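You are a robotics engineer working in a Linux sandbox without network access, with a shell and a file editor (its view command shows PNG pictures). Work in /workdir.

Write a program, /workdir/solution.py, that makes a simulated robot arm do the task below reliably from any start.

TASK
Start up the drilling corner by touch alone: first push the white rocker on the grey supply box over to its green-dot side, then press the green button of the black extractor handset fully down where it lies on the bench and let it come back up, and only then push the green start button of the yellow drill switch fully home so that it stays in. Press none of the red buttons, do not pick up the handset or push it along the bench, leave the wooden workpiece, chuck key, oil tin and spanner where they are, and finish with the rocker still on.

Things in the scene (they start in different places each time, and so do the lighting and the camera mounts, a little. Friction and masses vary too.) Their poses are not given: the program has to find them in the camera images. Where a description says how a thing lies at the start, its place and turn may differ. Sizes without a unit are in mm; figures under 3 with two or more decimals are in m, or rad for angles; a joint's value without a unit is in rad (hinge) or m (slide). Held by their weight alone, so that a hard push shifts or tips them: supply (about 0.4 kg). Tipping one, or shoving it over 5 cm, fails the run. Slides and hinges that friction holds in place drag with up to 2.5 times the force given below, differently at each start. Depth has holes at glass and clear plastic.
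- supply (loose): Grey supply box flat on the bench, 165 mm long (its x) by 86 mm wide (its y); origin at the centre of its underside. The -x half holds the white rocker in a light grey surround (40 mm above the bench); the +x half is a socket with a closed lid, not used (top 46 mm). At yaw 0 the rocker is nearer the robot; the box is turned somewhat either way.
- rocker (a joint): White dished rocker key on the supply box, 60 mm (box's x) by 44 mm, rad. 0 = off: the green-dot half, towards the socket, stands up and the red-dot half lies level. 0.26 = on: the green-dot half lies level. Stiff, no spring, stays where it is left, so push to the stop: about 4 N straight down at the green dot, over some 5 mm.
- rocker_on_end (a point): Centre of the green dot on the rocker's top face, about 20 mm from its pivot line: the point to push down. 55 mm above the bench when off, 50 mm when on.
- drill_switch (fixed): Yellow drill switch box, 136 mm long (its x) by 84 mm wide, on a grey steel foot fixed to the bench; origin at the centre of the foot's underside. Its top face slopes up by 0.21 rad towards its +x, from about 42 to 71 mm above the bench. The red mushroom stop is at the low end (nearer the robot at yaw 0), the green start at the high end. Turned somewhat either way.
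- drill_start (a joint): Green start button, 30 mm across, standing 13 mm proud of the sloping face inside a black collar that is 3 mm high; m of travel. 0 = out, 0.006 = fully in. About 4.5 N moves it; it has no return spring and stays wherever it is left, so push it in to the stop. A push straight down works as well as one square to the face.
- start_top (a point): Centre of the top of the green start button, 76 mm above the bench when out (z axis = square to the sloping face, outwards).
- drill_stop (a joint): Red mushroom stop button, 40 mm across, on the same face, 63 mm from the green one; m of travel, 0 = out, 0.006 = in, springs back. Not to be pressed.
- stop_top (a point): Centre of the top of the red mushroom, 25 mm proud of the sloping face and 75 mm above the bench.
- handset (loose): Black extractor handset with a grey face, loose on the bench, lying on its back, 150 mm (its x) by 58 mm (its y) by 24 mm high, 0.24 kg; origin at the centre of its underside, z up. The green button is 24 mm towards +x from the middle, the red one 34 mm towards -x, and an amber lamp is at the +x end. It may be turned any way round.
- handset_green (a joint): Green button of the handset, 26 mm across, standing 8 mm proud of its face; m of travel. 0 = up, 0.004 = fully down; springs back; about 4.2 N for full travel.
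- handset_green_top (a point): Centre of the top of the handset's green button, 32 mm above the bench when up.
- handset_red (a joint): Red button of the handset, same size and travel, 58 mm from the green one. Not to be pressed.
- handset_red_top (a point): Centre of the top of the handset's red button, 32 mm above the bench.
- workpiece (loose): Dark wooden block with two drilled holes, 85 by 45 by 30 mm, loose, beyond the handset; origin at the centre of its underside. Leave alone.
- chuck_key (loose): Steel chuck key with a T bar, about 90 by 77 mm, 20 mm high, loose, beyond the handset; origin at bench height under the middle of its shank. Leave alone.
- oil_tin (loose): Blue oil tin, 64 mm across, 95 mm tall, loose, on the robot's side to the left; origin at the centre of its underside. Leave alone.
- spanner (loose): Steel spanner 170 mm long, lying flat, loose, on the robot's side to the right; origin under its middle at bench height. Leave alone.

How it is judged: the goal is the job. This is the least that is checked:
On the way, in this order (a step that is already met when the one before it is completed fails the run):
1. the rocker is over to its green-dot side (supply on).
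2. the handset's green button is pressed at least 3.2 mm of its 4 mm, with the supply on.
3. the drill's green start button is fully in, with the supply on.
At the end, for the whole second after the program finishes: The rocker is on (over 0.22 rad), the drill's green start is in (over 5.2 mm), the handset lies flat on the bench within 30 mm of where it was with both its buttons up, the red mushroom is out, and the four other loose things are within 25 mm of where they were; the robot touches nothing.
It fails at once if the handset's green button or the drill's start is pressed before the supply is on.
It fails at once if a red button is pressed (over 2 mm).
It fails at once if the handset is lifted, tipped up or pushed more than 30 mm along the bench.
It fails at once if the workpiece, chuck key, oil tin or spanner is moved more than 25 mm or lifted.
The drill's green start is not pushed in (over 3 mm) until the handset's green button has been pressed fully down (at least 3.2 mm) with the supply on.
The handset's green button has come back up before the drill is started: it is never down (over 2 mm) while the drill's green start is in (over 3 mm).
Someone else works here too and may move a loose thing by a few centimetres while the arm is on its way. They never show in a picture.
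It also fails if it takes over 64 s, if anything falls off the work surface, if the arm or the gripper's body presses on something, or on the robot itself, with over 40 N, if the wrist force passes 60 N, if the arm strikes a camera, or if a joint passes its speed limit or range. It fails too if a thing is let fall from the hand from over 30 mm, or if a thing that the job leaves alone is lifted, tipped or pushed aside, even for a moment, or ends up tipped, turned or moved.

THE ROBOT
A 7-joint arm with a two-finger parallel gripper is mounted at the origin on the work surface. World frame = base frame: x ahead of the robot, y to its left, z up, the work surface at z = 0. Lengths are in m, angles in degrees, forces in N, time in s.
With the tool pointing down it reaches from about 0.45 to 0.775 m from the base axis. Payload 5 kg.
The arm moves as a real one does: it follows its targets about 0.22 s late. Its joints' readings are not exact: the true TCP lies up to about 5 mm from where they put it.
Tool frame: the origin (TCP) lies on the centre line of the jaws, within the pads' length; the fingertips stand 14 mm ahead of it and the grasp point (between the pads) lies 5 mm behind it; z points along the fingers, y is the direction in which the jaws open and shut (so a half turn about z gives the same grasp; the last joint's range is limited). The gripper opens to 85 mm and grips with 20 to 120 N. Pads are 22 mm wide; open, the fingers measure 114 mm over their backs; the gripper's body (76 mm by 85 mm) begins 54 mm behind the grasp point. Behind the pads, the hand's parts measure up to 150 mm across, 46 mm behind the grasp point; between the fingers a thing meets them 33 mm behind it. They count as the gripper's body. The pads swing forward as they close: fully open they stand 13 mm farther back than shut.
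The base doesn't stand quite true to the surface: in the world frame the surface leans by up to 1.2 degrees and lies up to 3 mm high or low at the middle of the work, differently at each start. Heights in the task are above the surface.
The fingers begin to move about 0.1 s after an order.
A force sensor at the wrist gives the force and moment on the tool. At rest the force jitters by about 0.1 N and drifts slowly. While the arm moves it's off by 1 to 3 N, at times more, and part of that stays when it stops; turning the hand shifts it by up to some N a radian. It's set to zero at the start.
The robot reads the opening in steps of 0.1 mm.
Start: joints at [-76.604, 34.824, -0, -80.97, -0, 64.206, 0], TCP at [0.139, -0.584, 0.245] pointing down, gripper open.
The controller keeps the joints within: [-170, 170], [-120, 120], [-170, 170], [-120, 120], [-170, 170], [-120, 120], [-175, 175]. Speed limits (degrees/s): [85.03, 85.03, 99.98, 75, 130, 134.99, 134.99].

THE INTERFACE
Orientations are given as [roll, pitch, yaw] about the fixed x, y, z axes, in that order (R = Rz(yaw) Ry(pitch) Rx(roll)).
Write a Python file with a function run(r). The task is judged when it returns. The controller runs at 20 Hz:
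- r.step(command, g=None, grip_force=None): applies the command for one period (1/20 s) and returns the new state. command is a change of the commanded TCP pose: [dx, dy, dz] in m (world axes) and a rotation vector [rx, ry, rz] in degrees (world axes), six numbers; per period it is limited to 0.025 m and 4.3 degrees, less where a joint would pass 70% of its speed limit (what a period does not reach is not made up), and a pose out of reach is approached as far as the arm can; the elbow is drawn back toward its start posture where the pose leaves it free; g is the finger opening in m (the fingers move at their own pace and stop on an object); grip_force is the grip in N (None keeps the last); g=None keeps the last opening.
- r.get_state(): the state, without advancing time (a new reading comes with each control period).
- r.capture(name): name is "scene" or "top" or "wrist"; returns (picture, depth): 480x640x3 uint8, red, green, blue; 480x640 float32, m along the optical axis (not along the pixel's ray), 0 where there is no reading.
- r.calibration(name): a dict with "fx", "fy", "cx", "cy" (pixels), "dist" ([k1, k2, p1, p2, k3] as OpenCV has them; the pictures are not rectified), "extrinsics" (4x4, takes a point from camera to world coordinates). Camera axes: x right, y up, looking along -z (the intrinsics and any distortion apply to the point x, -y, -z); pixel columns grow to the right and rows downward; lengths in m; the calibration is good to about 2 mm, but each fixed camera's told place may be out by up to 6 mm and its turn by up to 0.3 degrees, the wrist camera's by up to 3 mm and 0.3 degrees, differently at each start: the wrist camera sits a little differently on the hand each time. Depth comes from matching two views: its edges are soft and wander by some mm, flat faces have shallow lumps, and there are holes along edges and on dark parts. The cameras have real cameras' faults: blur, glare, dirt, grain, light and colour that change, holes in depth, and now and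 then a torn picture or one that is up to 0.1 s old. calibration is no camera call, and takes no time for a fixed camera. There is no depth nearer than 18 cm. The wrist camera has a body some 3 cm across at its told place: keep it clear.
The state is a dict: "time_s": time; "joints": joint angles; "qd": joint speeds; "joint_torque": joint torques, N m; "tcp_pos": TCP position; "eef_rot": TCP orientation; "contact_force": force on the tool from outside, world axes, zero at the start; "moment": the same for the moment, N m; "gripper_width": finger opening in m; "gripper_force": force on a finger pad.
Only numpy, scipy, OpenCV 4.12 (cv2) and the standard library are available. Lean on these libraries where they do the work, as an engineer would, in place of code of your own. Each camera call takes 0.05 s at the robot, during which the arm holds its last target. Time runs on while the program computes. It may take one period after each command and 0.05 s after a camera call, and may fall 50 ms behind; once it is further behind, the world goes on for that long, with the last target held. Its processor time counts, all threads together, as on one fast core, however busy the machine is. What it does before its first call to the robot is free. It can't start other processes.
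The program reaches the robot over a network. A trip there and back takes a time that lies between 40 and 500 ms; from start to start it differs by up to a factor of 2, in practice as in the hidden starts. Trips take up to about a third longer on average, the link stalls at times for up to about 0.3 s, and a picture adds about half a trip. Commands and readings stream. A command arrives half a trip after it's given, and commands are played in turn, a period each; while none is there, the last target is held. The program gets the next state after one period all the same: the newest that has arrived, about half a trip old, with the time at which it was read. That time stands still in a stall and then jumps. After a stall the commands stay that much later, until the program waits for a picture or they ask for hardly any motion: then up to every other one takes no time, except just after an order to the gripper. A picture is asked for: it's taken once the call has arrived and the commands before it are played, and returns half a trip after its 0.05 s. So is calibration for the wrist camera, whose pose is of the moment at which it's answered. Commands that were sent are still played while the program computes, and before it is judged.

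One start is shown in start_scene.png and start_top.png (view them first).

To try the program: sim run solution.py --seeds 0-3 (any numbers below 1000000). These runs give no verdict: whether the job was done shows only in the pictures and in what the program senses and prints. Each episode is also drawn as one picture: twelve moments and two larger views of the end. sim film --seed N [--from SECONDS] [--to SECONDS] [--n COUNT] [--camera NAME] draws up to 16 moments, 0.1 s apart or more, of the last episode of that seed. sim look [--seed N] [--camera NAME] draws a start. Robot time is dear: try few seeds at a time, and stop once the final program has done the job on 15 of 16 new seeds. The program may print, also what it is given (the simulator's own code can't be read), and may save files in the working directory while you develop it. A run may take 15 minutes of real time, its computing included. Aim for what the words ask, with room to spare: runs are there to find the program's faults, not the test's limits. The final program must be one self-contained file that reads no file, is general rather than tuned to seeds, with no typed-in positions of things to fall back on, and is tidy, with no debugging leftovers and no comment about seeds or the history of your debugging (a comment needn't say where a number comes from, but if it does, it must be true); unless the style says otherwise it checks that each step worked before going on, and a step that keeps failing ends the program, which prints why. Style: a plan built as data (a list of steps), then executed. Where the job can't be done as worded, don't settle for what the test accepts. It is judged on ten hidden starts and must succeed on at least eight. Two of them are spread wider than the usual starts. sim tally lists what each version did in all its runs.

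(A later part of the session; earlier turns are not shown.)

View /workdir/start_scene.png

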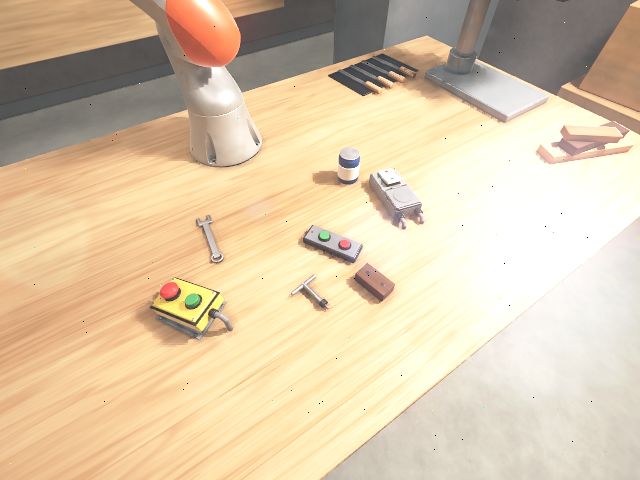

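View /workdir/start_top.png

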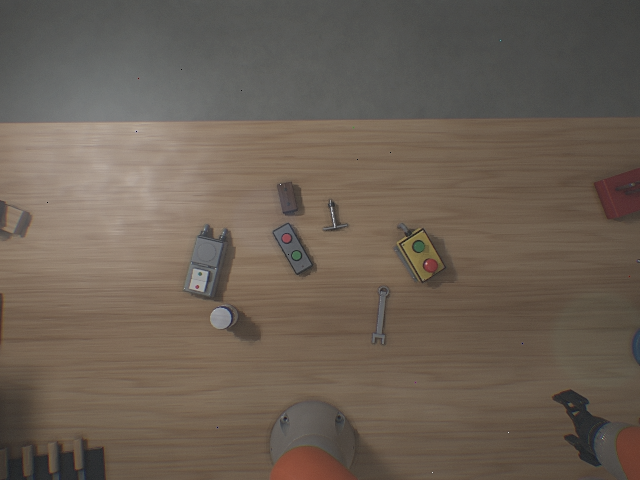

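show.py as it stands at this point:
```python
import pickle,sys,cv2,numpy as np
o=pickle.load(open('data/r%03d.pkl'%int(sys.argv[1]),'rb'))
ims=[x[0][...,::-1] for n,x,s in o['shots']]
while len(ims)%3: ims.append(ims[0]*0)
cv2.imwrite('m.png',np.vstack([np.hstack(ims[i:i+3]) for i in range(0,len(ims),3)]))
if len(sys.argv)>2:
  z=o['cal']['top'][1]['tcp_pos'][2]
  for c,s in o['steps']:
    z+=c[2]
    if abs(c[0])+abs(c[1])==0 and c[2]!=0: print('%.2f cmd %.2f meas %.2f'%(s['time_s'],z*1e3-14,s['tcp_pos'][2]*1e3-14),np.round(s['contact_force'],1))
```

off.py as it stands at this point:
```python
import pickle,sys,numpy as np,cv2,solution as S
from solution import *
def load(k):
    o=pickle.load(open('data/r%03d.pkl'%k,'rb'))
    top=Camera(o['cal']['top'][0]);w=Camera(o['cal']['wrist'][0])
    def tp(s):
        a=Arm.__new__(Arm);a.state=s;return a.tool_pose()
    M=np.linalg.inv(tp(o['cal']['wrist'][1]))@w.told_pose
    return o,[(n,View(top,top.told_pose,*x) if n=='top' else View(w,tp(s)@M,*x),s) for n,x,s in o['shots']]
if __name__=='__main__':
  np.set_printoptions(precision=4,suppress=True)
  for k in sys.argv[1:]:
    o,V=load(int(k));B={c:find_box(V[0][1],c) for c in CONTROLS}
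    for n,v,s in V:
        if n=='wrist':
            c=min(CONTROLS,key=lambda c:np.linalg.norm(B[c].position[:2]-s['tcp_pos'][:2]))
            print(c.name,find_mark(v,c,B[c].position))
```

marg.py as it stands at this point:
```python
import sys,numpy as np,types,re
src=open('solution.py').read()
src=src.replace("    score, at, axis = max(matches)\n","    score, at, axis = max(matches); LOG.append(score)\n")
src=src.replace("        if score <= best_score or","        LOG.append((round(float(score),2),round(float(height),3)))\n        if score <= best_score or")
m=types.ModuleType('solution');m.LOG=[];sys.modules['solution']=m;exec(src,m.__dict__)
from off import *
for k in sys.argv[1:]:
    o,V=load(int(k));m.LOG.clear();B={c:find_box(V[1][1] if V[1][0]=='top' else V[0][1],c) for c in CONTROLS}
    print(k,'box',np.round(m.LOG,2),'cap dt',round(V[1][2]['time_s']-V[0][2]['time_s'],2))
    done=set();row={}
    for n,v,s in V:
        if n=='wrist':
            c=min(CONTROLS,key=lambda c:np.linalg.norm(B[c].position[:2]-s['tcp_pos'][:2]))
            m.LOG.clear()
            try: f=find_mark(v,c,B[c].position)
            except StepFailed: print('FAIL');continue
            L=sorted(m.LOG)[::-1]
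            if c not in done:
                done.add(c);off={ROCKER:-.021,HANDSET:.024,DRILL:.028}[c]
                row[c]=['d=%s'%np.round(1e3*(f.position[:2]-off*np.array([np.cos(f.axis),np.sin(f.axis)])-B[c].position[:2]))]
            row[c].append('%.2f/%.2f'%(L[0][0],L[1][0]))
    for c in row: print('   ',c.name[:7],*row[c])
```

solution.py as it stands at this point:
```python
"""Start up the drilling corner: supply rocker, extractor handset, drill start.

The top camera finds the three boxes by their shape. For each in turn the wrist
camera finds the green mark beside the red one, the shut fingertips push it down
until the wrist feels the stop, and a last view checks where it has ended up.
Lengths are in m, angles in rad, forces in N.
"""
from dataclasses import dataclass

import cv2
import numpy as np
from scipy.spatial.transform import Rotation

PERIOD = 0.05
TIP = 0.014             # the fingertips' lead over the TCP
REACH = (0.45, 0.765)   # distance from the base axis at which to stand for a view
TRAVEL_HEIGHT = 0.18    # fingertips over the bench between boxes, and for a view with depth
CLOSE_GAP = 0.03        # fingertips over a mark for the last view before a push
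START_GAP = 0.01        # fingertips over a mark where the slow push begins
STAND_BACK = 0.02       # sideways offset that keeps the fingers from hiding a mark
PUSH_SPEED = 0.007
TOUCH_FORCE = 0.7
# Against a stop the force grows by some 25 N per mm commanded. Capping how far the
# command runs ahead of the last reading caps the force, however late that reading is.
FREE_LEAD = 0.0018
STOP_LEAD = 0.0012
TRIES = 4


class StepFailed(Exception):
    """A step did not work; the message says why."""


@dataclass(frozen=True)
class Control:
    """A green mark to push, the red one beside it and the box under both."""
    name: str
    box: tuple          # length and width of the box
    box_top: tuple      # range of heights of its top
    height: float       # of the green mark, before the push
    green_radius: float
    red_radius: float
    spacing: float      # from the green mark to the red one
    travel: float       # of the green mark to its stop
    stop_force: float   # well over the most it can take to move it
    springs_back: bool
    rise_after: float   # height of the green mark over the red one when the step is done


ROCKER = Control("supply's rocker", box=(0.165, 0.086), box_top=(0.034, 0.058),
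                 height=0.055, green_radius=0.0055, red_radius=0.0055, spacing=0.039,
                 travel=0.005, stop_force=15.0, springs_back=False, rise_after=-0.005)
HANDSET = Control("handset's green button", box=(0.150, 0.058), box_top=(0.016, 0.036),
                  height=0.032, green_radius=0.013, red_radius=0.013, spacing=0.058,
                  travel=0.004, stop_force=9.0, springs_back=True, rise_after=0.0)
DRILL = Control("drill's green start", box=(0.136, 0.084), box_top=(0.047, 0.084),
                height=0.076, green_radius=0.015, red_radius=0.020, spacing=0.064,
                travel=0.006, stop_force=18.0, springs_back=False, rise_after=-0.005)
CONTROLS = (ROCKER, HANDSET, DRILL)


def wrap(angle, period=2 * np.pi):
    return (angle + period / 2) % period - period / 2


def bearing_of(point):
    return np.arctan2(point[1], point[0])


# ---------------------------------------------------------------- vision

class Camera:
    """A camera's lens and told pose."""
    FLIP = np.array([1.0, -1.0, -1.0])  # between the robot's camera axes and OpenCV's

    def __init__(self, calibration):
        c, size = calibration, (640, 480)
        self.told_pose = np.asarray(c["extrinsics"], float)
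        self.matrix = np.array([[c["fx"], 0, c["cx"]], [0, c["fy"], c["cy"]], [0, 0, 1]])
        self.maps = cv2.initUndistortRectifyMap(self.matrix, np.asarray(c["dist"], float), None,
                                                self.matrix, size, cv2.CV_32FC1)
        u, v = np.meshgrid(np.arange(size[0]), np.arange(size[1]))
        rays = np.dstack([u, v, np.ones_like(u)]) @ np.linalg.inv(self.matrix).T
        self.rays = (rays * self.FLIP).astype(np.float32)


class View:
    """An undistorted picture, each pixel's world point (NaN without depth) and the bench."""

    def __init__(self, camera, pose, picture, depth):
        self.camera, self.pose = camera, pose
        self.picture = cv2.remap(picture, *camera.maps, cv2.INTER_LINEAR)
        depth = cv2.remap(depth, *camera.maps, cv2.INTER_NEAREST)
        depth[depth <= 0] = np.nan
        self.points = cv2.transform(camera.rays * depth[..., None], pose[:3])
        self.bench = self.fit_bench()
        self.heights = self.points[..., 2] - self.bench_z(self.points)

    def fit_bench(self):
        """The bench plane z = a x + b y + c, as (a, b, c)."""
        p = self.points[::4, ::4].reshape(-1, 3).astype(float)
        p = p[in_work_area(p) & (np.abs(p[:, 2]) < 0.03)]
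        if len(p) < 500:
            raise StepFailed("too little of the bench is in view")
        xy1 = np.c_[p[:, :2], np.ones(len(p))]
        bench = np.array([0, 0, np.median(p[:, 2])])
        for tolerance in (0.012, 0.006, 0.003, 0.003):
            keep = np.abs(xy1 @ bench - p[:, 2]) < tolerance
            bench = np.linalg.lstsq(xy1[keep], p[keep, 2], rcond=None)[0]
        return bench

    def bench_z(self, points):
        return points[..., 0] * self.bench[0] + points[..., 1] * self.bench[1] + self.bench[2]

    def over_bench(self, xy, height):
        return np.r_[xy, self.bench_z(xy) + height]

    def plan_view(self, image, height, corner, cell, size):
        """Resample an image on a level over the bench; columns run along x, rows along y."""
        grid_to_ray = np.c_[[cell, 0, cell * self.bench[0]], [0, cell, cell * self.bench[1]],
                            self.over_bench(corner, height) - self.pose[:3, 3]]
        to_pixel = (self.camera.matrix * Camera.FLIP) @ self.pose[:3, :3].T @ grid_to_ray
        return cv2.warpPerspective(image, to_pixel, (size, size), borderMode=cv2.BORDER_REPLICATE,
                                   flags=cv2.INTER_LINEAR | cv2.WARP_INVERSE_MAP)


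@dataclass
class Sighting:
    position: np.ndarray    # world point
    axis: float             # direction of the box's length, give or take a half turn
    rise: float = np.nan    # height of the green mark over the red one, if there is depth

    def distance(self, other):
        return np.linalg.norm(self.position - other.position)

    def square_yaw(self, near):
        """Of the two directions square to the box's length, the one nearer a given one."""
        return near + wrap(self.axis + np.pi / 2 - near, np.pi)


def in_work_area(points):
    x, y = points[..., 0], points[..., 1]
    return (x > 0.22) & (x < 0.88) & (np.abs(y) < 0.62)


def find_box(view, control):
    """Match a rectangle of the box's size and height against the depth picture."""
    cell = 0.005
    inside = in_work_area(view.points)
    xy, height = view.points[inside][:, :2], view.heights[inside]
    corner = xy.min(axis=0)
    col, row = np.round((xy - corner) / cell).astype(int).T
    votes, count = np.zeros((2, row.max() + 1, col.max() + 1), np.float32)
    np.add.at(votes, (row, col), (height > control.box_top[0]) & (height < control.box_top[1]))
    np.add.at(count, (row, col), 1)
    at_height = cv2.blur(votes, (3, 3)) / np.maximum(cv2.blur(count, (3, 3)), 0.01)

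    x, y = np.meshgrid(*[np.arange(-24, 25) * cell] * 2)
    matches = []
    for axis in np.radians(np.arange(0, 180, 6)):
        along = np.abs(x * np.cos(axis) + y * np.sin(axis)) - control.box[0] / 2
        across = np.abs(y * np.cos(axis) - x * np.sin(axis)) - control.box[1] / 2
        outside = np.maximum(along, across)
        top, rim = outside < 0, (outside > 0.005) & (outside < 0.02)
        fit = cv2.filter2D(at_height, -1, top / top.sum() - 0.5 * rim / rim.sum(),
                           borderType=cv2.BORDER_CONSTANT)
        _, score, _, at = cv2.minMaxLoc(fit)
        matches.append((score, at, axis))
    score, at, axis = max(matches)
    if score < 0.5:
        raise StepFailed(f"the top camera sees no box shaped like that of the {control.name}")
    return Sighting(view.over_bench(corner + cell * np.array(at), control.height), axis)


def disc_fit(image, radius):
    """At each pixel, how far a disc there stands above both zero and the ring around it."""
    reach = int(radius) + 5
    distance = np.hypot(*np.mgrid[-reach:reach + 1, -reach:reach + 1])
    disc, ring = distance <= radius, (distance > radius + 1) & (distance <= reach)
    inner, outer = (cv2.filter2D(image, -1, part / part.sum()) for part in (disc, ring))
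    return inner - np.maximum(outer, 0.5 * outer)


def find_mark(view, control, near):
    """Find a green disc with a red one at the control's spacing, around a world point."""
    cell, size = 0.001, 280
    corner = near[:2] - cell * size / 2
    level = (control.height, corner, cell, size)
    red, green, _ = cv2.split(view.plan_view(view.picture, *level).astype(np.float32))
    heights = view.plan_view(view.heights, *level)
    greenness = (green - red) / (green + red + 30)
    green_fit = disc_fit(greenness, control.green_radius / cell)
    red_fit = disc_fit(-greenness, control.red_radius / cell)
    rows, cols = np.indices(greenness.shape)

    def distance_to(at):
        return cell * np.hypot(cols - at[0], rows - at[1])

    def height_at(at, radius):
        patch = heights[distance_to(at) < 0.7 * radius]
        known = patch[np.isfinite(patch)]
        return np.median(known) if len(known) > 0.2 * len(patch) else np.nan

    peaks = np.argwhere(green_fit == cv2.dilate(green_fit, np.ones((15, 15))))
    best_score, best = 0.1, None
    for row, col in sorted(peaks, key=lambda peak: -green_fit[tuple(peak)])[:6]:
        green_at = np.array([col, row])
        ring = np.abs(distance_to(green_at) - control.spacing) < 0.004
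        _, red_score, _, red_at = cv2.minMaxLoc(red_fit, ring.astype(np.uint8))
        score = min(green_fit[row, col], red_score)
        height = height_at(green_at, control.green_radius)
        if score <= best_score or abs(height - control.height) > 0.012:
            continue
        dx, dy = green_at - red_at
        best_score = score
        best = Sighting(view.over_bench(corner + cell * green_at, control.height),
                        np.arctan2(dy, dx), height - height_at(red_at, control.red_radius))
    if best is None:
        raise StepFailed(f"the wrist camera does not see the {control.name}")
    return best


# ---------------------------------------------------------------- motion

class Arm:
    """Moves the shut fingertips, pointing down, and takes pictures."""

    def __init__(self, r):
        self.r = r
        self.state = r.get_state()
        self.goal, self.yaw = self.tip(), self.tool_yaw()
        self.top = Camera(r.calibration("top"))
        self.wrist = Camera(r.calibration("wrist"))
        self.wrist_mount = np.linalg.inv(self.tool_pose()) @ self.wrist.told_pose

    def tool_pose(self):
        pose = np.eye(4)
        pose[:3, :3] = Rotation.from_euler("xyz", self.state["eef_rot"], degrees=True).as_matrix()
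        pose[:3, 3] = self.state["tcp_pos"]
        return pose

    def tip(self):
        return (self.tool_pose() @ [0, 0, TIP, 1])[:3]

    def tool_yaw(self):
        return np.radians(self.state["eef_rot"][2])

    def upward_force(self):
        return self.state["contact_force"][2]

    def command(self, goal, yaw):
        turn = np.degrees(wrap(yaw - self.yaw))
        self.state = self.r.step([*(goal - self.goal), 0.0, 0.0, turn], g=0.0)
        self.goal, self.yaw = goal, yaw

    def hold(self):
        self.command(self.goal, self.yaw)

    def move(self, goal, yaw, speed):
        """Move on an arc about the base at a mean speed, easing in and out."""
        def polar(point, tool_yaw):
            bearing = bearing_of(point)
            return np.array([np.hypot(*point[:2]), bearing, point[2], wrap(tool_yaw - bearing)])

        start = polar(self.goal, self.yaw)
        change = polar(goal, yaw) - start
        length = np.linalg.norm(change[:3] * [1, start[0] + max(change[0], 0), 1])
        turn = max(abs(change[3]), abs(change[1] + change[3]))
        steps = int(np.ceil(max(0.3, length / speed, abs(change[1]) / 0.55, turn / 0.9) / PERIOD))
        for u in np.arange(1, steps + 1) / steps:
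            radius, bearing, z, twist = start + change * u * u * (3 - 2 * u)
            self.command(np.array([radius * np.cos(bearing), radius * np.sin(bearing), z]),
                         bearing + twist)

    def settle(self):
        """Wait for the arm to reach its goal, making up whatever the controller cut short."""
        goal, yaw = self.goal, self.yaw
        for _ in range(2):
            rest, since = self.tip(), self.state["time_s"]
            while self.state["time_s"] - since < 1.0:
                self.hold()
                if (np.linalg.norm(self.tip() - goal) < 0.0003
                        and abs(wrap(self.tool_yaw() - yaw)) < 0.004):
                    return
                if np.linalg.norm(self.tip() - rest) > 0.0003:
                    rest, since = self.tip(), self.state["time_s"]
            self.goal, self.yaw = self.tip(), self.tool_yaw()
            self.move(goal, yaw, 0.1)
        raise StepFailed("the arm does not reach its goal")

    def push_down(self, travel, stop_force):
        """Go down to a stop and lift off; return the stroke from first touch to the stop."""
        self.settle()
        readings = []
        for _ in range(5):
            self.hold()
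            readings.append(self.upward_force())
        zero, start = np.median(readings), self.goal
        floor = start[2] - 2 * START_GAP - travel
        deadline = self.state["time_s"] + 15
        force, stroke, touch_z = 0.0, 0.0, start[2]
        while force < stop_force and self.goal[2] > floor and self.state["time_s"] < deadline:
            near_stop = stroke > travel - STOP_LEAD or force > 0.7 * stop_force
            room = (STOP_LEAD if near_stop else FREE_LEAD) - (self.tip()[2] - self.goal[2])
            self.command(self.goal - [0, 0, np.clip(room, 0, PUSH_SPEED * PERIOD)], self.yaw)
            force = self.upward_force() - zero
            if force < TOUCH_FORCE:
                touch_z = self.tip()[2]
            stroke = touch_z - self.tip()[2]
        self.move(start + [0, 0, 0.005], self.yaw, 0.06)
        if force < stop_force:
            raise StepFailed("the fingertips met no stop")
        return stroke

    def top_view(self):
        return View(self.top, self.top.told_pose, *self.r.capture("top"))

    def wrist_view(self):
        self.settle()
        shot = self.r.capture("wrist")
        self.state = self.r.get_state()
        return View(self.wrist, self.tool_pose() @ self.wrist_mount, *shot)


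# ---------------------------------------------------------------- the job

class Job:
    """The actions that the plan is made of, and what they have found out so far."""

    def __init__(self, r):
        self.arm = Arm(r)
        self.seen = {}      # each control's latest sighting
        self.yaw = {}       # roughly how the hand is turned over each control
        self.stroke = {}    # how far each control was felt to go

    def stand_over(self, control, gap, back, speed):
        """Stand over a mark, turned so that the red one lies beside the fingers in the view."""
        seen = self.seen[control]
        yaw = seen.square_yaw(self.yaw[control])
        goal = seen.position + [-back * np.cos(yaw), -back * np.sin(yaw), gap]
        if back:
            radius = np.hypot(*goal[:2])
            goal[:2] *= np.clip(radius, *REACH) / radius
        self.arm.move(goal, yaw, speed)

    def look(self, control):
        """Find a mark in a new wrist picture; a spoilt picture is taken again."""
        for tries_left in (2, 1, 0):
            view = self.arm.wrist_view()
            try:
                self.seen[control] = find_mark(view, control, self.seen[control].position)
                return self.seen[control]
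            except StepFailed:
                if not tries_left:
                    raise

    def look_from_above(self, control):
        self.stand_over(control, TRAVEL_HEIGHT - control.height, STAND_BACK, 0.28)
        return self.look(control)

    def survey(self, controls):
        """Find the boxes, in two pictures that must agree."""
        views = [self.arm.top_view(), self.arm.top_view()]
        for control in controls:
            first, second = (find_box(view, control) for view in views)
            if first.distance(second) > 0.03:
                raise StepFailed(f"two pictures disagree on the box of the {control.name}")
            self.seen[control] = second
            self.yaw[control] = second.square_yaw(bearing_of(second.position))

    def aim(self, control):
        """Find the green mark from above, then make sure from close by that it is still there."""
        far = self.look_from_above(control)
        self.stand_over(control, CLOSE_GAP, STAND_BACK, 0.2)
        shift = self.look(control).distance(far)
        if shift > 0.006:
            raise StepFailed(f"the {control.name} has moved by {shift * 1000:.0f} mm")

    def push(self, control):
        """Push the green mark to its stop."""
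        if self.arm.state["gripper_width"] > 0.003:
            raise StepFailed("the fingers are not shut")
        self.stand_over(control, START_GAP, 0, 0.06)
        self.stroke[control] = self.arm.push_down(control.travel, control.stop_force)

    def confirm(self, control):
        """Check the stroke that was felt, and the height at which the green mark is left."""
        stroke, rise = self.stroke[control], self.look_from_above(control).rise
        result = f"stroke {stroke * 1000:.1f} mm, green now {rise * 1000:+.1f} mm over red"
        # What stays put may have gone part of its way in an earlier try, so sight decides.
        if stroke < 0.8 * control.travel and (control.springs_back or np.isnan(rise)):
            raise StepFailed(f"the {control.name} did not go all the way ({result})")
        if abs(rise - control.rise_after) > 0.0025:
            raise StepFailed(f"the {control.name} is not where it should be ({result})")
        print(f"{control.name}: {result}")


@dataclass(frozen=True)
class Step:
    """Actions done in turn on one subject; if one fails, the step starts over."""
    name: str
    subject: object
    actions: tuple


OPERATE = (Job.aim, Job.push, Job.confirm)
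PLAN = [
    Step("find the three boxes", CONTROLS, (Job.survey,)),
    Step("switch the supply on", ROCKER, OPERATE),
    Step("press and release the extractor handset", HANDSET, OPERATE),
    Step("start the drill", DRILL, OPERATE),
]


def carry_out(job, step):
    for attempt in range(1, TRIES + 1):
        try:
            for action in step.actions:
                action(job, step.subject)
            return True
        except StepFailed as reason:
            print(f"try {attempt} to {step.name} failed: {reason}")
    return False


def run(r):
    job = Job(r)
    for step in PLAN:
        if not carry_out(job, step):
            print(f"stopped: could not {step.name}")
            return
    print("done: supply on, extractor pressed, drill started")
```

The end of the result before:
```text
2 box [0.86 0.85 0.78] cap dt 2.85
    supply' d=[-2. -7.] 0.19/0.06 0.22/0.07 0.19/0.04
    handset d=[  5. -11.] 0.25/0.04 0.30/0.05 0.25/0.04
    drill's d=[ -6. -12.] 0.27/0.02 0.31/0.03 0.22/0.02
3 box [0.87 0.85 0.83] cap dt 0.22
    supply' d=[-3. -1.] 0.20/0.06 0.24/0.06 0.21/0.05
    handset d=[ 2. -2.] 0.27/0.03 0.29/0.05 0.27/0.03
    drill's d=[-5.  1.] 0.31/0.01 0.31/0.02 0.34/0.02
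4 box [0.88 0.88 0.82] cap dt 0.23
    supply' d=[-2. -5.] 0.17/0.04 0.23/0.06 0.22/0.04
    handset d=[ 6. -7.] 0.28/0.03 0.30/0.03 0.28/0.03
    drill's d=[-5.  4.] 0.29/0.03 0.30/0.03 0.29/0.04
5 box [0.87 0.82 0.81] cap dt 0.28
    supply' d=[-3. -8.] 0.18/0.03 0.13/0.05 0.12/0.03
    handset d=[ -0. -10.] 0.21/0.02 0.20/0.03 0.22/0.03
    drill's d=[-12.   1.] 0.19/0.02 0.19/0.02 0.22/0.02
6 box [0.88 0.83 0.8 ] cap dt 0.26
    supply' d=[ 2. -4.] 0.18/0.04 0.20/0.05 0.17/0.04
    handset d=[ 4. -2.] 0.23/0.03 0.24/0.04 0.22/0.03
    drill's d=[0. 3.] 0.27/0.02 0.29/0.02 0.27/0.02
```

```bash
cd /workdir; python3 show.py 5
```

View /workdir/m.png

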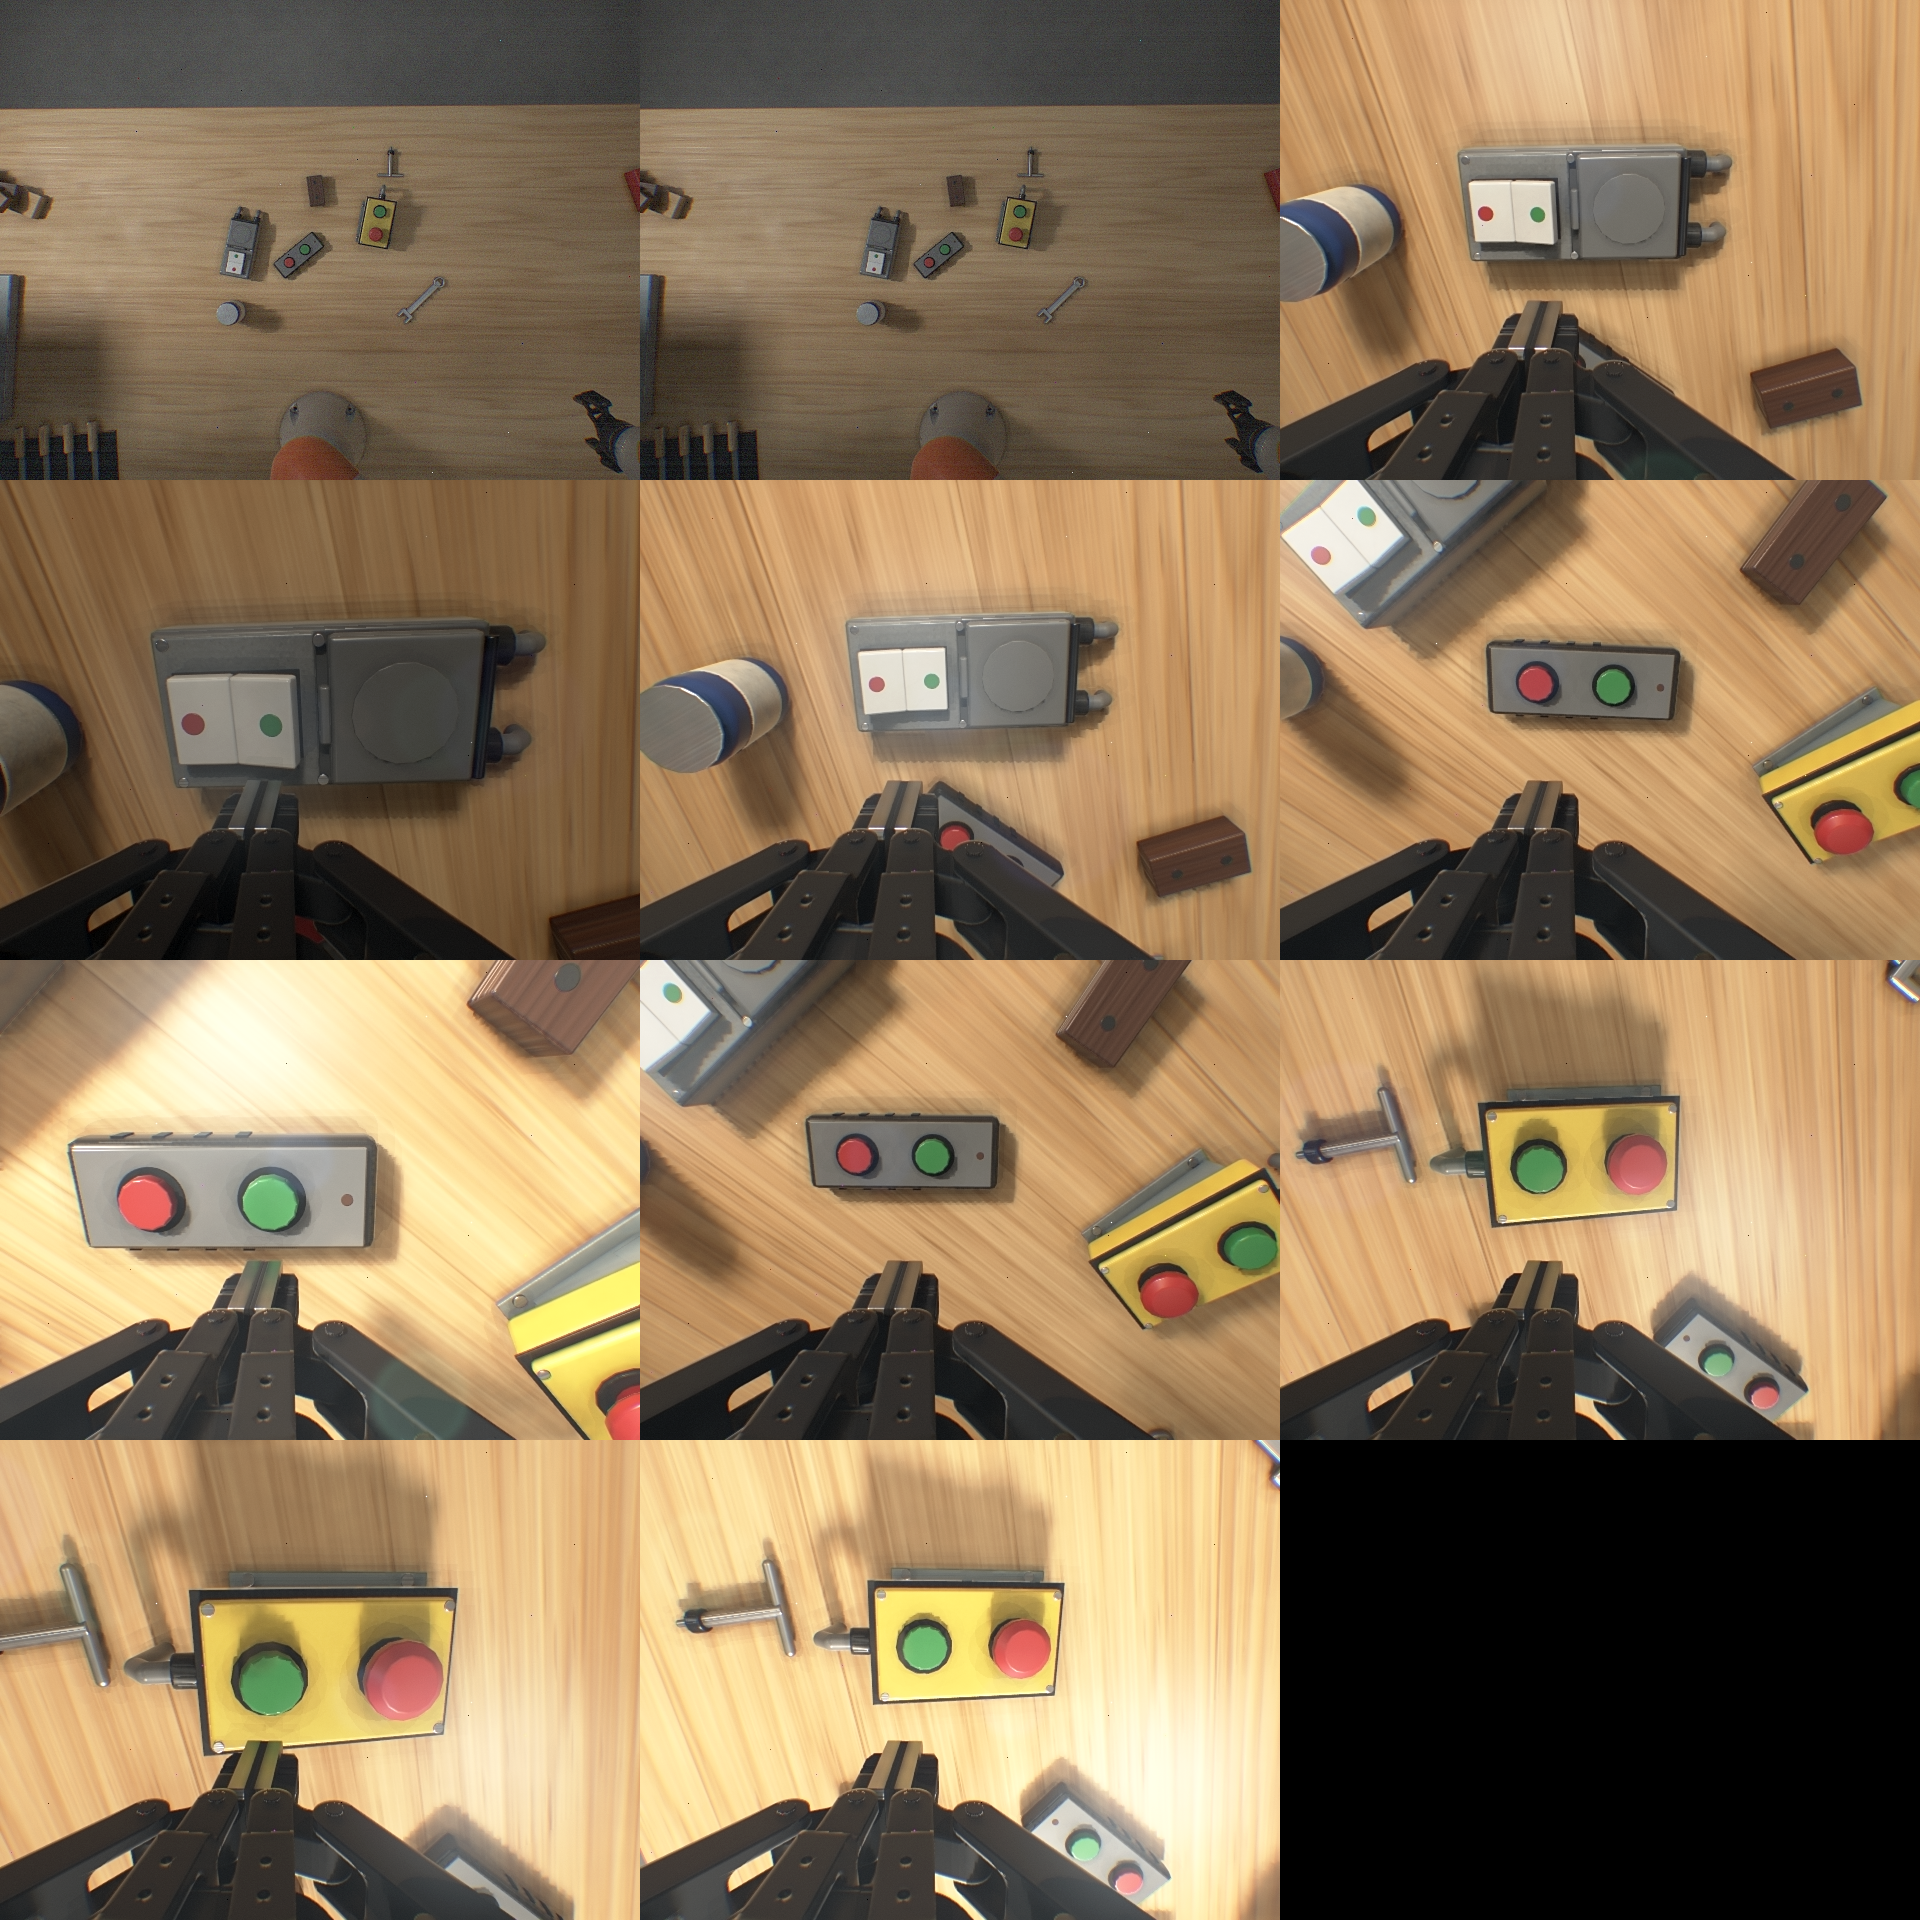

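```bash
cd /workdir; python3 - <<'E'
s=open('solution.py').read()
old=s[s.index("def disc_fit("):s.index("def find_mark")]
new='''def disc_fit(image, radius):
    """Correlation with a bright disc at each pixel; colour paled by glare fits just as well."""
    reach = int(radius) + 5
    distance = np.hypot(*np.mgrid[-reach:reach + 1, -reach:reach + 1])
    parts = (distance <= radius, (distance > radius) & (distance <= reach))
    disc, ring = (cv2.filter2D(image, -1, part / part.sum()) for part in parts)
    squares = sum(cv2.filter2D(image ** 2, -1, part / part.sum()) for part in parts)
    scatter = np.maximum(squares - disc ** 2 - ring ** 2, 0)
    noise = 0.03
    return (disc - ring) / np.sqrt((disc - ring) ** 2 + 2 * scatter + noise ** 2)


'''
s=s.replace(old,new)
s=s.replace("best_score, best = 0.1, None","best_score, best = 0.6, None")
s=s.replace("[:6]:","[:10]:")
old=s[s.index("    def look(self"):s.index("    def survey(")]
new='''    def look(self, control, gap):
        """Find a mark with the wrist camera, drawing back for a new view if one is spoilt."""
        for extra in (0.0, 0.02, 0.04):
            self.stand_over(control, gap + extra, STAND_BACK + extra, TRAVEL_SPEED)
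            mark = find_mark(self.arm.wrist_view(), control, self.seen[control].position)
            if mark:
                self.seen[control] = mark
                return mark
        raise StepFailed(f"the wrist camera does not see the {control.name}")

'''
s=s.replace(old,new)
s=s.replace('''    if best is None:
        raise StepFailed(f"the wrist camera does not see the {control.name}")
    return best''','    return best')
s=s.replace('''"""Find a green disc with a red one at the control's spacing, around a world point."""''','''"""A green disc with a red one at the control's spacing, around a world point, or None."""''')
s=s.replace('''        far = self.look_from_above(control)
        self.stand_over(control, CLOSE_GAP, STAND_BACK, 0.2)
        shift = self.look(control).distance(far)
''','''        far = self.look(control, TRAVEL_HEIGHT - control.height)
        shift = self.look(control, CLOSE_GAP).distance(far)
''')
s=s.replace('''        stroke, rise = self.stroke[control], self.look_from_above(control).rise
''','''        stroke = self.stroke[control]
        rise = self.look(control, TRAVEL_HEIGHT - control.height).rise
''')
s=s.replace("PUSH_SPEED = 0.007\n","TRAVEL_SPEED = 0.26\nPUSH_SPEED = 0.007\n")
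open('solution.py','w').write(s)
h=open('harness.txt').read().replace("def _l(self,c):","def _l(self,c,g):").replace("_look(self,c)","_look(self,c,g)")
open('harness.txt','w').write(h)
m=open('marg.py').read()
m=m.replace("            try: f=find_mark(v,c,B[c].position)\n            except StepFailed: print('FAIL');continue\n","""            if WASH: v.picture=np.clip(v.picture*WASH+(1-WASH)*240+np.random.randn(480,640,3)*3,0,255).astype('u1')
            f=find_mark(v,c,B[c].position)
            if f is None: print('FAIL',c.name,sorted(m.LOG)[::-1][:2]);continue
""").replace("for k in sys.argv","import os;WASH=float(os.environ.get('W',0))\nfor k in sys.argv")
open('marg.py','w').write(m)
E
python3 marg.py 2 3 4 5 6; W=0.4 python3 marg.py 3 5
```

```text
2 box [0.86 0.85 0.78] cap dt 2.85
    supply' d=[-2. -7.] 0.89/0.58 0.92/0.59 0.88/0.58
    handset d=[  5. -12.] 0.84/0.41 0.92/0.38 0.85/0.37
    drill's d=[ -6. -11.] 0.90/0.38 0.73/0.38 0.85/0.36
3 box [0.87 0.85 0.83] cap dt 0.22
    supply' d=[-3. -1.] 0.88/0.53 0.91/0.56 0.87/0.58
    handset d=[ 2. -2.] 0.87/0.35 0.90/0.39 0.85/0.37
    drill's d=[-5.  1.] 0.91/0.33 0.85/0.51 0.88/0.39
4 box [0.88 0.88 0.82] cap dt 0.23
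    supply' d=[-2. -5.] 0.87/0.54 0.90/0.53 0.86/0.55
    handset d=[ 6. -7.] 0.87/0.39 0.91/0.44 0.87/0.40
    drill's d=[-5.  4.] 0.90/0.38 0.86/0.48 0.90/0.37
5 box [0.87 0.82 0.81] cap dt 0.28
    supply' d=[-3. -8.] 0.86/0.52 0.88/0.53 0.87/0.54
    handset d=[ -0. -10.] 0.90/0.41 0.92/0.44 0.91/0.39
    drill's d=[-12.   1.] 0.90/0.44 0.87/0.39 0.90/0.40
6 box [0.88 0.83 0.8 ] cap dt 0.26
    supply' d=[ 2. -4.] 0.86/0.54 0.88/0.52 0.86/0.54
    handset d=[ 4. -3.] 0.81/0.39 0.85/0.49 0.81/0.40
    drill's d=[0. 3.] 0.91/0.47 0.83/0.45 0.88/0.48
3 box [0.87 0.85 0.83] cap dt 0.22
    supply' d=[-3. -1.] 0.79/0.35 0.83/0.35 0.77/0.32
    handset d=[ 2. -1.] 0.82/0.21 0.84/0.31 0.81/0.20
    drill's d=[-5.  1.] 0.81/0.25 0.79/0.32 0.76/0.25
5 box [0.87 0.82 0.81] cap dt 0.28
    supply' d=[-3. -8.] 0.76/0.30 0.64/0.28 0.70/0.33
    handset d=[-0. -9.] 0.79/0.24 0.83/0.32 0.79/0.22
    drill's d=[-12.   1.] 0.78/0.27 0.77/0.27 0.83/0.25
```

```bash
cd /workdir; cat solution.py harness.txt > dev.py; sim run dev.py --seeds 6-11 | grep -v drawn; python3 marg.py 7 8 9 10 11 12
```

```text
seed 6: ran (43.77 s, 1.07 s of it while the program computed)
  peaks (forces smoothed over 0.04 s; joint_speed as a share of its limit): {'wrist_N': 27.19, 'joint_speed': 0.41}
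  printed:
       6.4 supply' [0.448  0.315  0.0623] shift 20.2 axis 21 rise 5.4
       7.9 supply' [0.448  0.315  0.0625] shift 0.1 axis 19 rise nan
       16.8 supply' [0.449  0.316  0.0621] shift 1.5 axis 24 rise -5.3
    supply's rocker: stroke 7.3 mm, green now -5.3 mm over red
       21.7 handset [ 0.556 -0.059  0.036] shift 26.1 axis 7 rise 0.0
       23.2 handset [ 0.556  -0.059   0.0362] shift 0.2 axis 7 rise 0.1
       30.8 handset [ 0.557  -0.059   0.0362] shift 1.0 axis 7 rise 0.0
    handset's green button: stroke 4.5 mm, green now +0.0 mm over red
       32.9 drill's [ 0.594  -0.284   0.0792] shift 20.0 axis 8 rise 1.6
       34.2 drill's [ 0.593  -0.285   0.0792] shift 1.4 axis 8 rise 0.8
       42.3 drill's [ 0.594  -0.286   0.0791] shift 1.4 axis 7 rise -4.5
    drill's green start: stroke 6.6 mm, green now -4.5 mm over red
    done: supply on, extractor pressed, drill started
    saved 9
seed 7: ran (39.5 s, 1.12 s of it while the program computed)
  peaks (forces smoothed over 0.04 s; joint_speed as a share of its limit): {'wrist_N': 23.74, 'joint_speed': 0.54}
  printed:
       4.9 supply' [ 0.621  -0.224   0.0562] shift 24.4 axis 9 rise 5.0
       6.4 supply' [ 0.621  -0.224   0.0559] shift 0.3 axis 9 rise 4.5
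       14.6 supply' [ 0.621  -0.225   0.0563] shift 1.1 axis 6 rise -4.7
    supply's rocker: stroke 7.3 mm, green now -4.7 mm over red
       16.2 handset [ 0.537  -0.104   0.0341] shift 23.1 axis 180 rise -0.1
       17.7 handset [ 0.536  -0.105   0.0336] shift 1.5 axis -179 rise 0.1
       25.0 handset [ 0.536  -0.104   0.0342] shift 1.2 axis 180 rise -0.1
    handset's green button: stroke 4.3 mm, green now -0.1 mm over red
       27.7 drill's [0.609  0.295  0.0856] shift 15.0 axis 32 rise 1.3
       29.2 drill's [0.609  0.294  0.0853] shift 1.1 axis 32 rise 0.9
       38.0 drill's [0.61   0.294  0.0856] shift 1.0 axis 31 rise -4.7
    drill's green start: stroke 6.6 mm, green now -4.7 mm over red
    done: supply on, extractor pressed, drill started
    saved 8
seed 8: ran (43.21 s, 1.12 s of it while the program computed)
  peaks (forces smoothed over 0.04 s; joint_speed as a share of its limit): {'wrist_N': 22.03, 'joint_speed': 0.4}
  printed:
       7.3 supply' [0.527  0.33   0.0557] shift 20.7 axis 34 rise 5.0
       8.8 supply' [0.527  0.331  0.0557] shift 1.0 axis 36 rise 4.3
       17.6 supply' [0.528  0.33   0.0557] shift 1.4 axis 32 rise -4.8
    supply's rocker: stroke 7.1 mm, green now -4.8 mm over red
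       20.5 handset [ 0.575 -0.124  0.033] shift 25.4 axis -167 rise -0.2
       22.3 handset [ 0.575 -0.125  0.033] shift 1.0 axis -166 rise 0.2
       29.6 handset [ 0.575  -0.125   0.0331] shift 0.2 axis -166 rise 0.1
    handset's green button: stroke 4.2 mm, green now +0.1 mm over red
       31.5 drill's [ 0.607  -0.32    0.0773] shift 22.0 axis -10 rise 1.5
       32.9 drill's [ 0.607  -0.321   0.0773] shift 1.0 axis -11 rise 1.0
       41.7 drill's [ 0.607  -0.322   0.0774] shift 1.0 axis -12 rise -4.5
    drill's green start: stroke 6.6 mm, green now -4.5 mm over red
    done: supply on, extractor pressed, drill started
    saved 10
seed 9: ran (35.54 s, 1.11 s of it while the program computed)
  peaks (forces smoothed over 0.04 s; joint_speed as a share of its limit): {'wrist_N': 26.79, 'joint_speed': 0.42}
  printed:
       3.8 supply' [ 0.47   -0.283   0.0597] shift 30.4 axis -3 rise 5.0
       5.2 supply' [ 0.47   -0.282   0.0594] shift 1.1 axis -2 rise 4.5
       12.4 supply' [ 0.47   -0.284   0.0598] shift 2.0 axis -6 rise -4.9
    supply's rocker: stroke 6.6 mm, green now -4.9 mm over red
       14.1 handset [ 0.556  -0.107   0.0345] shift 17.9 axis -3 rise 0.0
       15.6 handset [ 0.555  -0.107   0.0339] shift 1.1 axis -4 rise 0.0
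       22.4 handset [ 0.556  -0.108   0.0344] shift 1.5 axis -4 rise -0.2
    handset's green button: stroke 4.4 mm, green now -0.2 mm over red
       24.5 drill's [0.511  0.156  0.0772] shift 13.0 axis 34 rise 1.4
       25.8 drill's [0.511  0.156  0.0768] shift 0.4 axis 34 rise 1.1
       34.1 drill's [0.512  0.155  0.0771] shift 1.4 axis 33 rise -4.6
    drill's green start: stroke 6.6 mm, green now -4.6 mm over red
    done: supply on, extractor pressed, drill started
    saved 7
seed 10: ran (37.86 s, 1.05 s of it while the program computed)
  peaks (forces smoothed over 0.04 s; joint_speed as a share of its limit): {'wrist_N': 30.98, 'joint_speed': 0.43}
  printed:
       5.7 supply' [0.494  0.148  0.0589] shift 18.6 axis -34 rise 4.6
       7.1 supply' [0.494  0.148  0.0585] shift 0.4 axis -34 rise 4.7
       14.7 supply' [0.495  0.149  0.0587] shift 1.4 axis -29 rise -4.8
    supply's rocker: stroke 6.5 mm, green now -4.8 mm over red
       16.3 handset [ 0.466  -0.016   0.0347] shift 15.5 axis 152 rise 0.2
       17.8 handset [ 0.466  -0.015   0.0343] shift 1.1 axis 152 rise 0.0
       24.1 handset [ 0.466  -0.016   0.0347] shift 1.1 axis 152 rise 0.0
    handset's green button: stroke 4.6 mm, green now +0.0 mm over red
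       27.4 drill's [ 0.487  -0.189   0.0771] shift 25.2 axis 36 rise 1.6
       28.9 drill's [ 0.487  -0.189   0.0768] shift 0.3 axis 36 rise 0.9
       36.4 drill's [ 0.488  -0.19    0.0773] shift 1.5 axis 34 rise -4.7
    drill's green start: stroke 6.6 mm, green now -4.7 mm over red
    done: supply on, extractor pressed, drill started
    saved 11
seed 11: ran (41.5 s, 1.1 s of it while the program computed)
  peaks (forces smoothed over 0.04 s; joint_speed as a share of its limit): {'wrist_N': 28.35, 'joint_speed': 0.4}
  printed:
       6.7 supply' [0.437 0.297 0.049] shift 15.4 axis -26 rise 5.1
       8.2 supply' [0.436  0.297  0.0489] shift 1.0 axis -28 rise 4.7
       15.9 supply' [0.438  0.298  0.0489] shift 2.2 axis -23 rise -5.1
    supply's rocker: stroke 7.4 mm, green now -5.1 mm over red
       18.8 handset [ 0.569  -0.105   0.0295] shift 21.3 axis -117 rise -0.1
       20.3 handset [ 0.569  -0.106   0.0294] shift 1.0 axis -117 rise 0.2
       27.5 handset [ 0.569  -0.106   0.0297] shift 0.3 axis -117 rise 0.0
    handset's green button: stroke 4.3 mm, green now +0.0 mm over red
       30.2 drill's [ 0.493  -0.262   0.0739] shift 23.3 axis -21 rise 1.4
       31.6 drill's [ 0.493  -0.263   0.0738] shift 1.0 axis -21 rise 0.7
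       40.0 drill's [ 0.494  -0.263   0.0741] shift 1.0 axis -22 rise -4.3
    drill's green start: stroke 7.3 mm, green now -4.3 mm over red
    done: supply on, extractor pressed, drill started
    saved 12
6 run
7 box [0.88 0.87 0.79] cap dt 0.17
    supply' d=[-9. -4.] 0.88/0.56 0.90/0.55 0.88/0.57
    handset d=[-8. -6.] 0.91/0.33 0.92/0.41 0.91/0.38
    drill's d=[-12. -10.] 0.90/0.36 0.84/0.40 0.89/0.39
8 box [0.86 0.86 0.78] cap dt 0.24
    supply' d=[-3. -1.] 0.88/0.61 0.89/0.50 0.89/0.61
    handset d=[1. 1.] 0.83/0.42 0.91/0.55 0.83/0.41
    drill's d=[-10. -10.] 0.91/0.36 0.87/0.45 0.90/0.35
9 box [0.87 0.85 0.8 ] cap dt 0.23
    supply' d=[ 3. -3.] 0.83/0.53 0.90/0.56 0.85/0.52
    handset d=[ 2. -2.] 0.87/0.39 0.91/0.43 0.88/0.48
    drill's d=[-9.  2.] 0.88/0.47 0.88/0.43 0.89/0.48
10 box [0.85 0.85 0.84] cap dt 0.32
    supply' d=[-0.  1.] 0.88/0.52 0.90/0.54 0.88/0.50
    handset d=[-2.  1.] 0.88/0.37 0.89/0.46 0.87/0.36
    drill's d=[-6.  5.] 0.92/0.37 0.87/0.39 0.91/0.47
11 box [0.86 0.86 0.81] cap dt 0.19
    supply' d=[ 1. -4.] 0.85/0.54 0.88/0.52 0.86/0.51
    handset d=[ 7. -7.] 0.84/0.44 0.87/0.40 0.83/0.37
    drill's d=[-1. -5.] 0.91/0.44 0.86/0.41 0.90/0.45
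12 box [0.84 0.83 0.83] cap dt 0.28
    supply' d=[ 6. -2.] 0.86/0.54 0.89/0.56 0.87/0.53
    handset d=[5. 1.] 0.87/0.48 0.84/0.54 0.85/0.47
    drill's d=[-3.  8.] 0.91/0.38 0.86/0.37 0.90/0.34
```

```bash
cd /workdir; cat > ov.py <<'E'
from off import *
def hm(v):
    P=v.points;ok=np.isfinite(P[...,0])&(v.heights<.11)
    r=((.85-P[ok][:,0])/.003).astype(int);c=((.55-P[ok][:,1])/.003).astype(int);k=(r>=0)&(r<190)&(c>=0)&(c<366)
    M=np.full((190,366),-1.);np.maximum.at(M,(r[k],c[k]),np.maximum(v.heights[ok][k],0));return M
T=[]
for k in sys.argv[1:]:
    o,V=load(int(k));a=cv2.dilate(hm(V[0][1]),np.ones((2,2)));b=np.max([hm(v) for n,v,s in V if n=='wrist'],0)
    im=np.dstack([(b<0)*90,(b>.012)*255,(a>.012)*255]).astype('u1');cv2.putText(im,k,(3,15),0,.5,(255,255,255));T.append(im)
while len(T)%4:T.append(T[0]*0)
cv2.imwrite('m.png',np.vstack([np.hstack(T[i:i+4]) for i in range(0,len(T),4)]))
E
python3 ov.py 2 3 4 5 6 7 8 9 10 11 12
```

View /workdir/m.png

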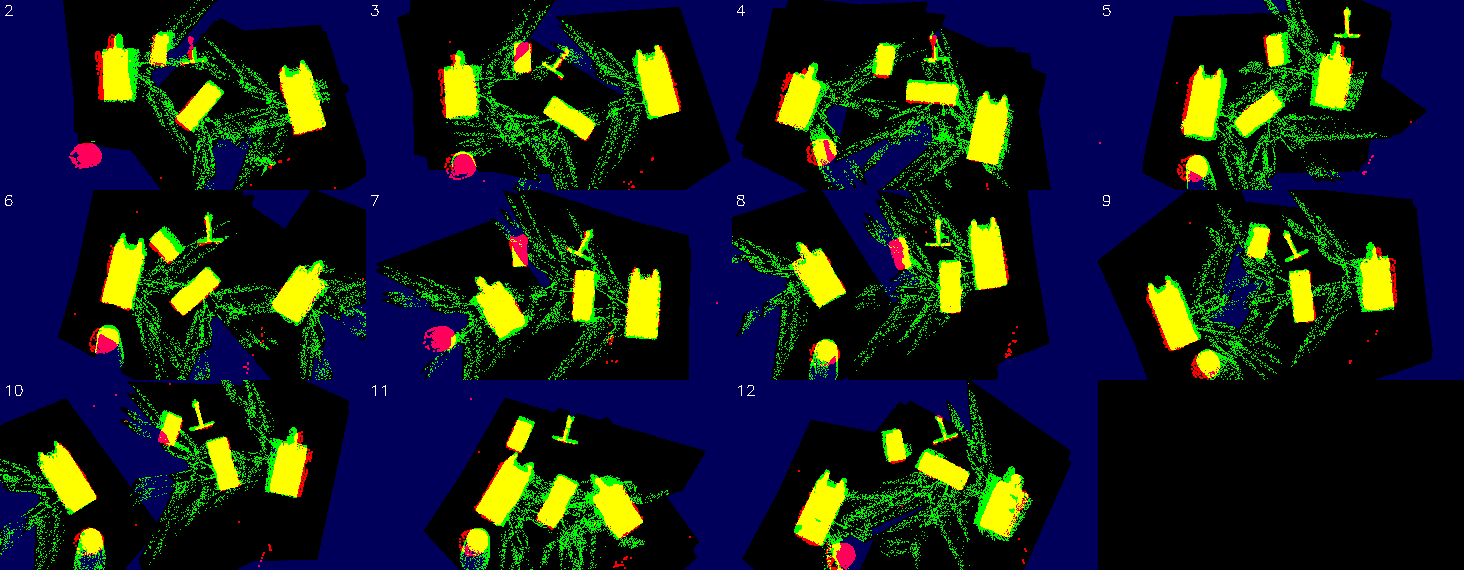

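```bash
cd /workdir; python3 - <<'E'
s=open('solution.py').read()
s=s.replace('''    at_height = cv2.blur(votes, (3, 3)) / np.maximum(cv2.blur(count, (3, 3)), 0.01)
''','''    # The share of points at the box's height; one half where there is no depth.
    at_height = (cv2.blur(votes, (3, 3)) + 0.01) / (cv2.blur(count, (3, 3)) + 0.02)
''')
open('solution.py','w').write(s)
E
python3 marg.py 2 5 11 12 | grep box
cat > inject.txt <<'E'
_n={}
_l2=Job.look
def _inj(self,c,g):
    k=_n[c]=_n.get(c,0)+1
    if k==1 and c is not DRILL: self.seen[c].position[:2]+=0.05*np.array([np.cos(self.yaw[c]),np.sin(self.yaw[c])])
    s=_l2(self,c,g); a=np.array([np.cos(s.axis),np.sin(s.axis)])
    if c is FAR and k==1: s.position[:2]+=0.035*np.array([np.cos(self.yaw[c]),np.sin(self.yaw[c])])
    if c is MISS and k==2: s.position[:2]+=0.035*a
    return s
Job.look=_inj
E
(cat solution.py harness.txt; echo "FAR,MISS=ROCKER,HANDSET"; cat inject.txt) > inj1.py; (cat solution.py harness.txt; echo "FAR,MISS=HANDSET,ROCKER"; cat inject.txt) > inj2.py
sim run inj1.py --seeds 12; sim run inj2.py --seeds 13
```

```text
2 box [0.85 0.84 0.78] cap dt 2.85
5 box [0.86 0.82 0.8 ] cap dt 0.28
11 box [0.86 0.86 0.81] cap dt 0.19
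12 box [0.82 0.82 0.82] cap dt 0.28
seed 12: ran (50.19 s, 1.4 s of it while the program computed)
  peaks (forces smoothed over 0.04 s; joint_speed as a share of its limit): {'wrist_N': 27.26, 'joint_speed': 0.44}
  printed:
       4.2 supply' [ 0.4466 -0.2425  0.0594] shift 50.8 axis -16 rise 4.9
       7.2 supply' [ 0.4457 -0.2418  0.0595] shift 35.4 axis -16 rise 4.9
    try 1 to switch the supply on failed: the supply's rocker has moved by 35 mm
       8.6 supply' [ 0.4467 -0.2428  0.0596] shift 1.4 axis -17 rise 4.9
       10.1 supply' [ 0.4457 -0.2418  0.0594] shift 1.4 axis -16 rise 4.5
       18.5 supply' [ 0.4457 -0.2438  0.0595] shift 2.0 axis -20 rise -5.1
    supply's rocker: stroke 7.1 mm, green now -5.1 mm over red
       21.6 handset [ 0.596  -0.02    0.0365] shift 57.6 axis -96 rise 0.1
       23.3 handset [ 0.594  -0.021   0.0365] shift 2.2 axis -98 rise 0.1
    try 1 to press and release the extractor handset failed: the handset's green button has moved by 36 mm
       24.9 handset [ 0.5931 -0.0216  0.0367] shift 34.2 axis -99 rise 0.1
       26.6 handset [ 0.5941 -0.0216  0.0365] shift 1.0 axis -97 rise 0.1
       35.2 handset [ 0.5931 -0.0206  0.0365] shift 1.4 axis -98 rise 0.1
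    handset's green button: stroke 4.4 mm, green now +0.1 mm over red
       38.3 drill's [0.641  0.167  0.0796] shift 27.4 axis -8 rise 1.5
       39.8 drill's [0.641  0.167  0.0795] shift 0.1 axis -9 rise 1.1
       48.7 drill's [0.642  0.167  0.0794] shift 1.0 axis -7 rise -4.6
    drill's green start: stroke 6.5 mm, green now -4.6 mm over red
    done: supply on, extractor pressed, drill started
    saved 13
seed 12 drawn, picture: /workdir/pics/film_14_12.png
1 run
seed 13: ran (48.43 s, 1.34 s of it while the program computed)
  peaks (forces smoothed over 0.04 s; joint_speed as a share of its limit): {'wrist_N': 23.13, 'joint_speed': 0.52}
  printed:
       4.6 supply' [ 0.5743 -0.2153  0.0558] shift 61.6 axis -28 rise 5.2
       6.0 supply' [ 0.5733 -0.2153  0.056 ] shift 1.0 axis -28 rise 4.0
    try 1 to switch the supply on failed: the supply's rocker has moved by 34 mm
       7.5 supply' [ 0.5733 -0.2147  0.0558] shift 35.4 axis -27 rise 4.4
       8.9 supply' [ 0.5733 -0.2157  0.0559] shift 1.0 axis -28 rise nan
       16.7 supply' [ 0.5753 -0.2147  0.0559] shift 2.2 axis -23 rise -5.0
    supply's rocker: stroke 7.4 mm, green now -5.0 mm over red
       20.6 handset [0.5885 0.0045 0.0334] shift 52.8 axis -160 rise 0.0
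       23.6 handset [0.5873 0.0042 0.0336] shift 35.1 axis -163 rise 0.2
    try 1 to press and release the extractor handset failed: the handset's green button has moved by 35 mm
       25.3 handset [0.5873 0.0052 0.0337] shift 1.0 axis -162 rise 0.0
       26.8 handset [0.5873 0.0052 0.0337] shift 0.0 axis -163 rise 0.2
       33.9 handset [0.5873 0.0052 0.0338] shift 0.1 axis -162 rise -0.0
    handset's green button: stroke 4.3 mm, green now -0.0 mm over red
       37.1 drill's [0.673  0.213  0.0785] shift 25.6 axis -47 rise 1.4
       38.5 drill's [0.673  0.212  0.0784] shift 1.0 axis -47 rise 0.8
       47.0 drill's [0.675  0.212  0.0783] shift 2.0 axis -46 rise -4.5
    drill's green start: stroke 6.7 mm, green now -4.5 mm over red
    done: supply on, extractor pressed, drill started
    saved 14
seed 13 drawn, picture: /workdir/pics/film_15_13.png
1 run
```

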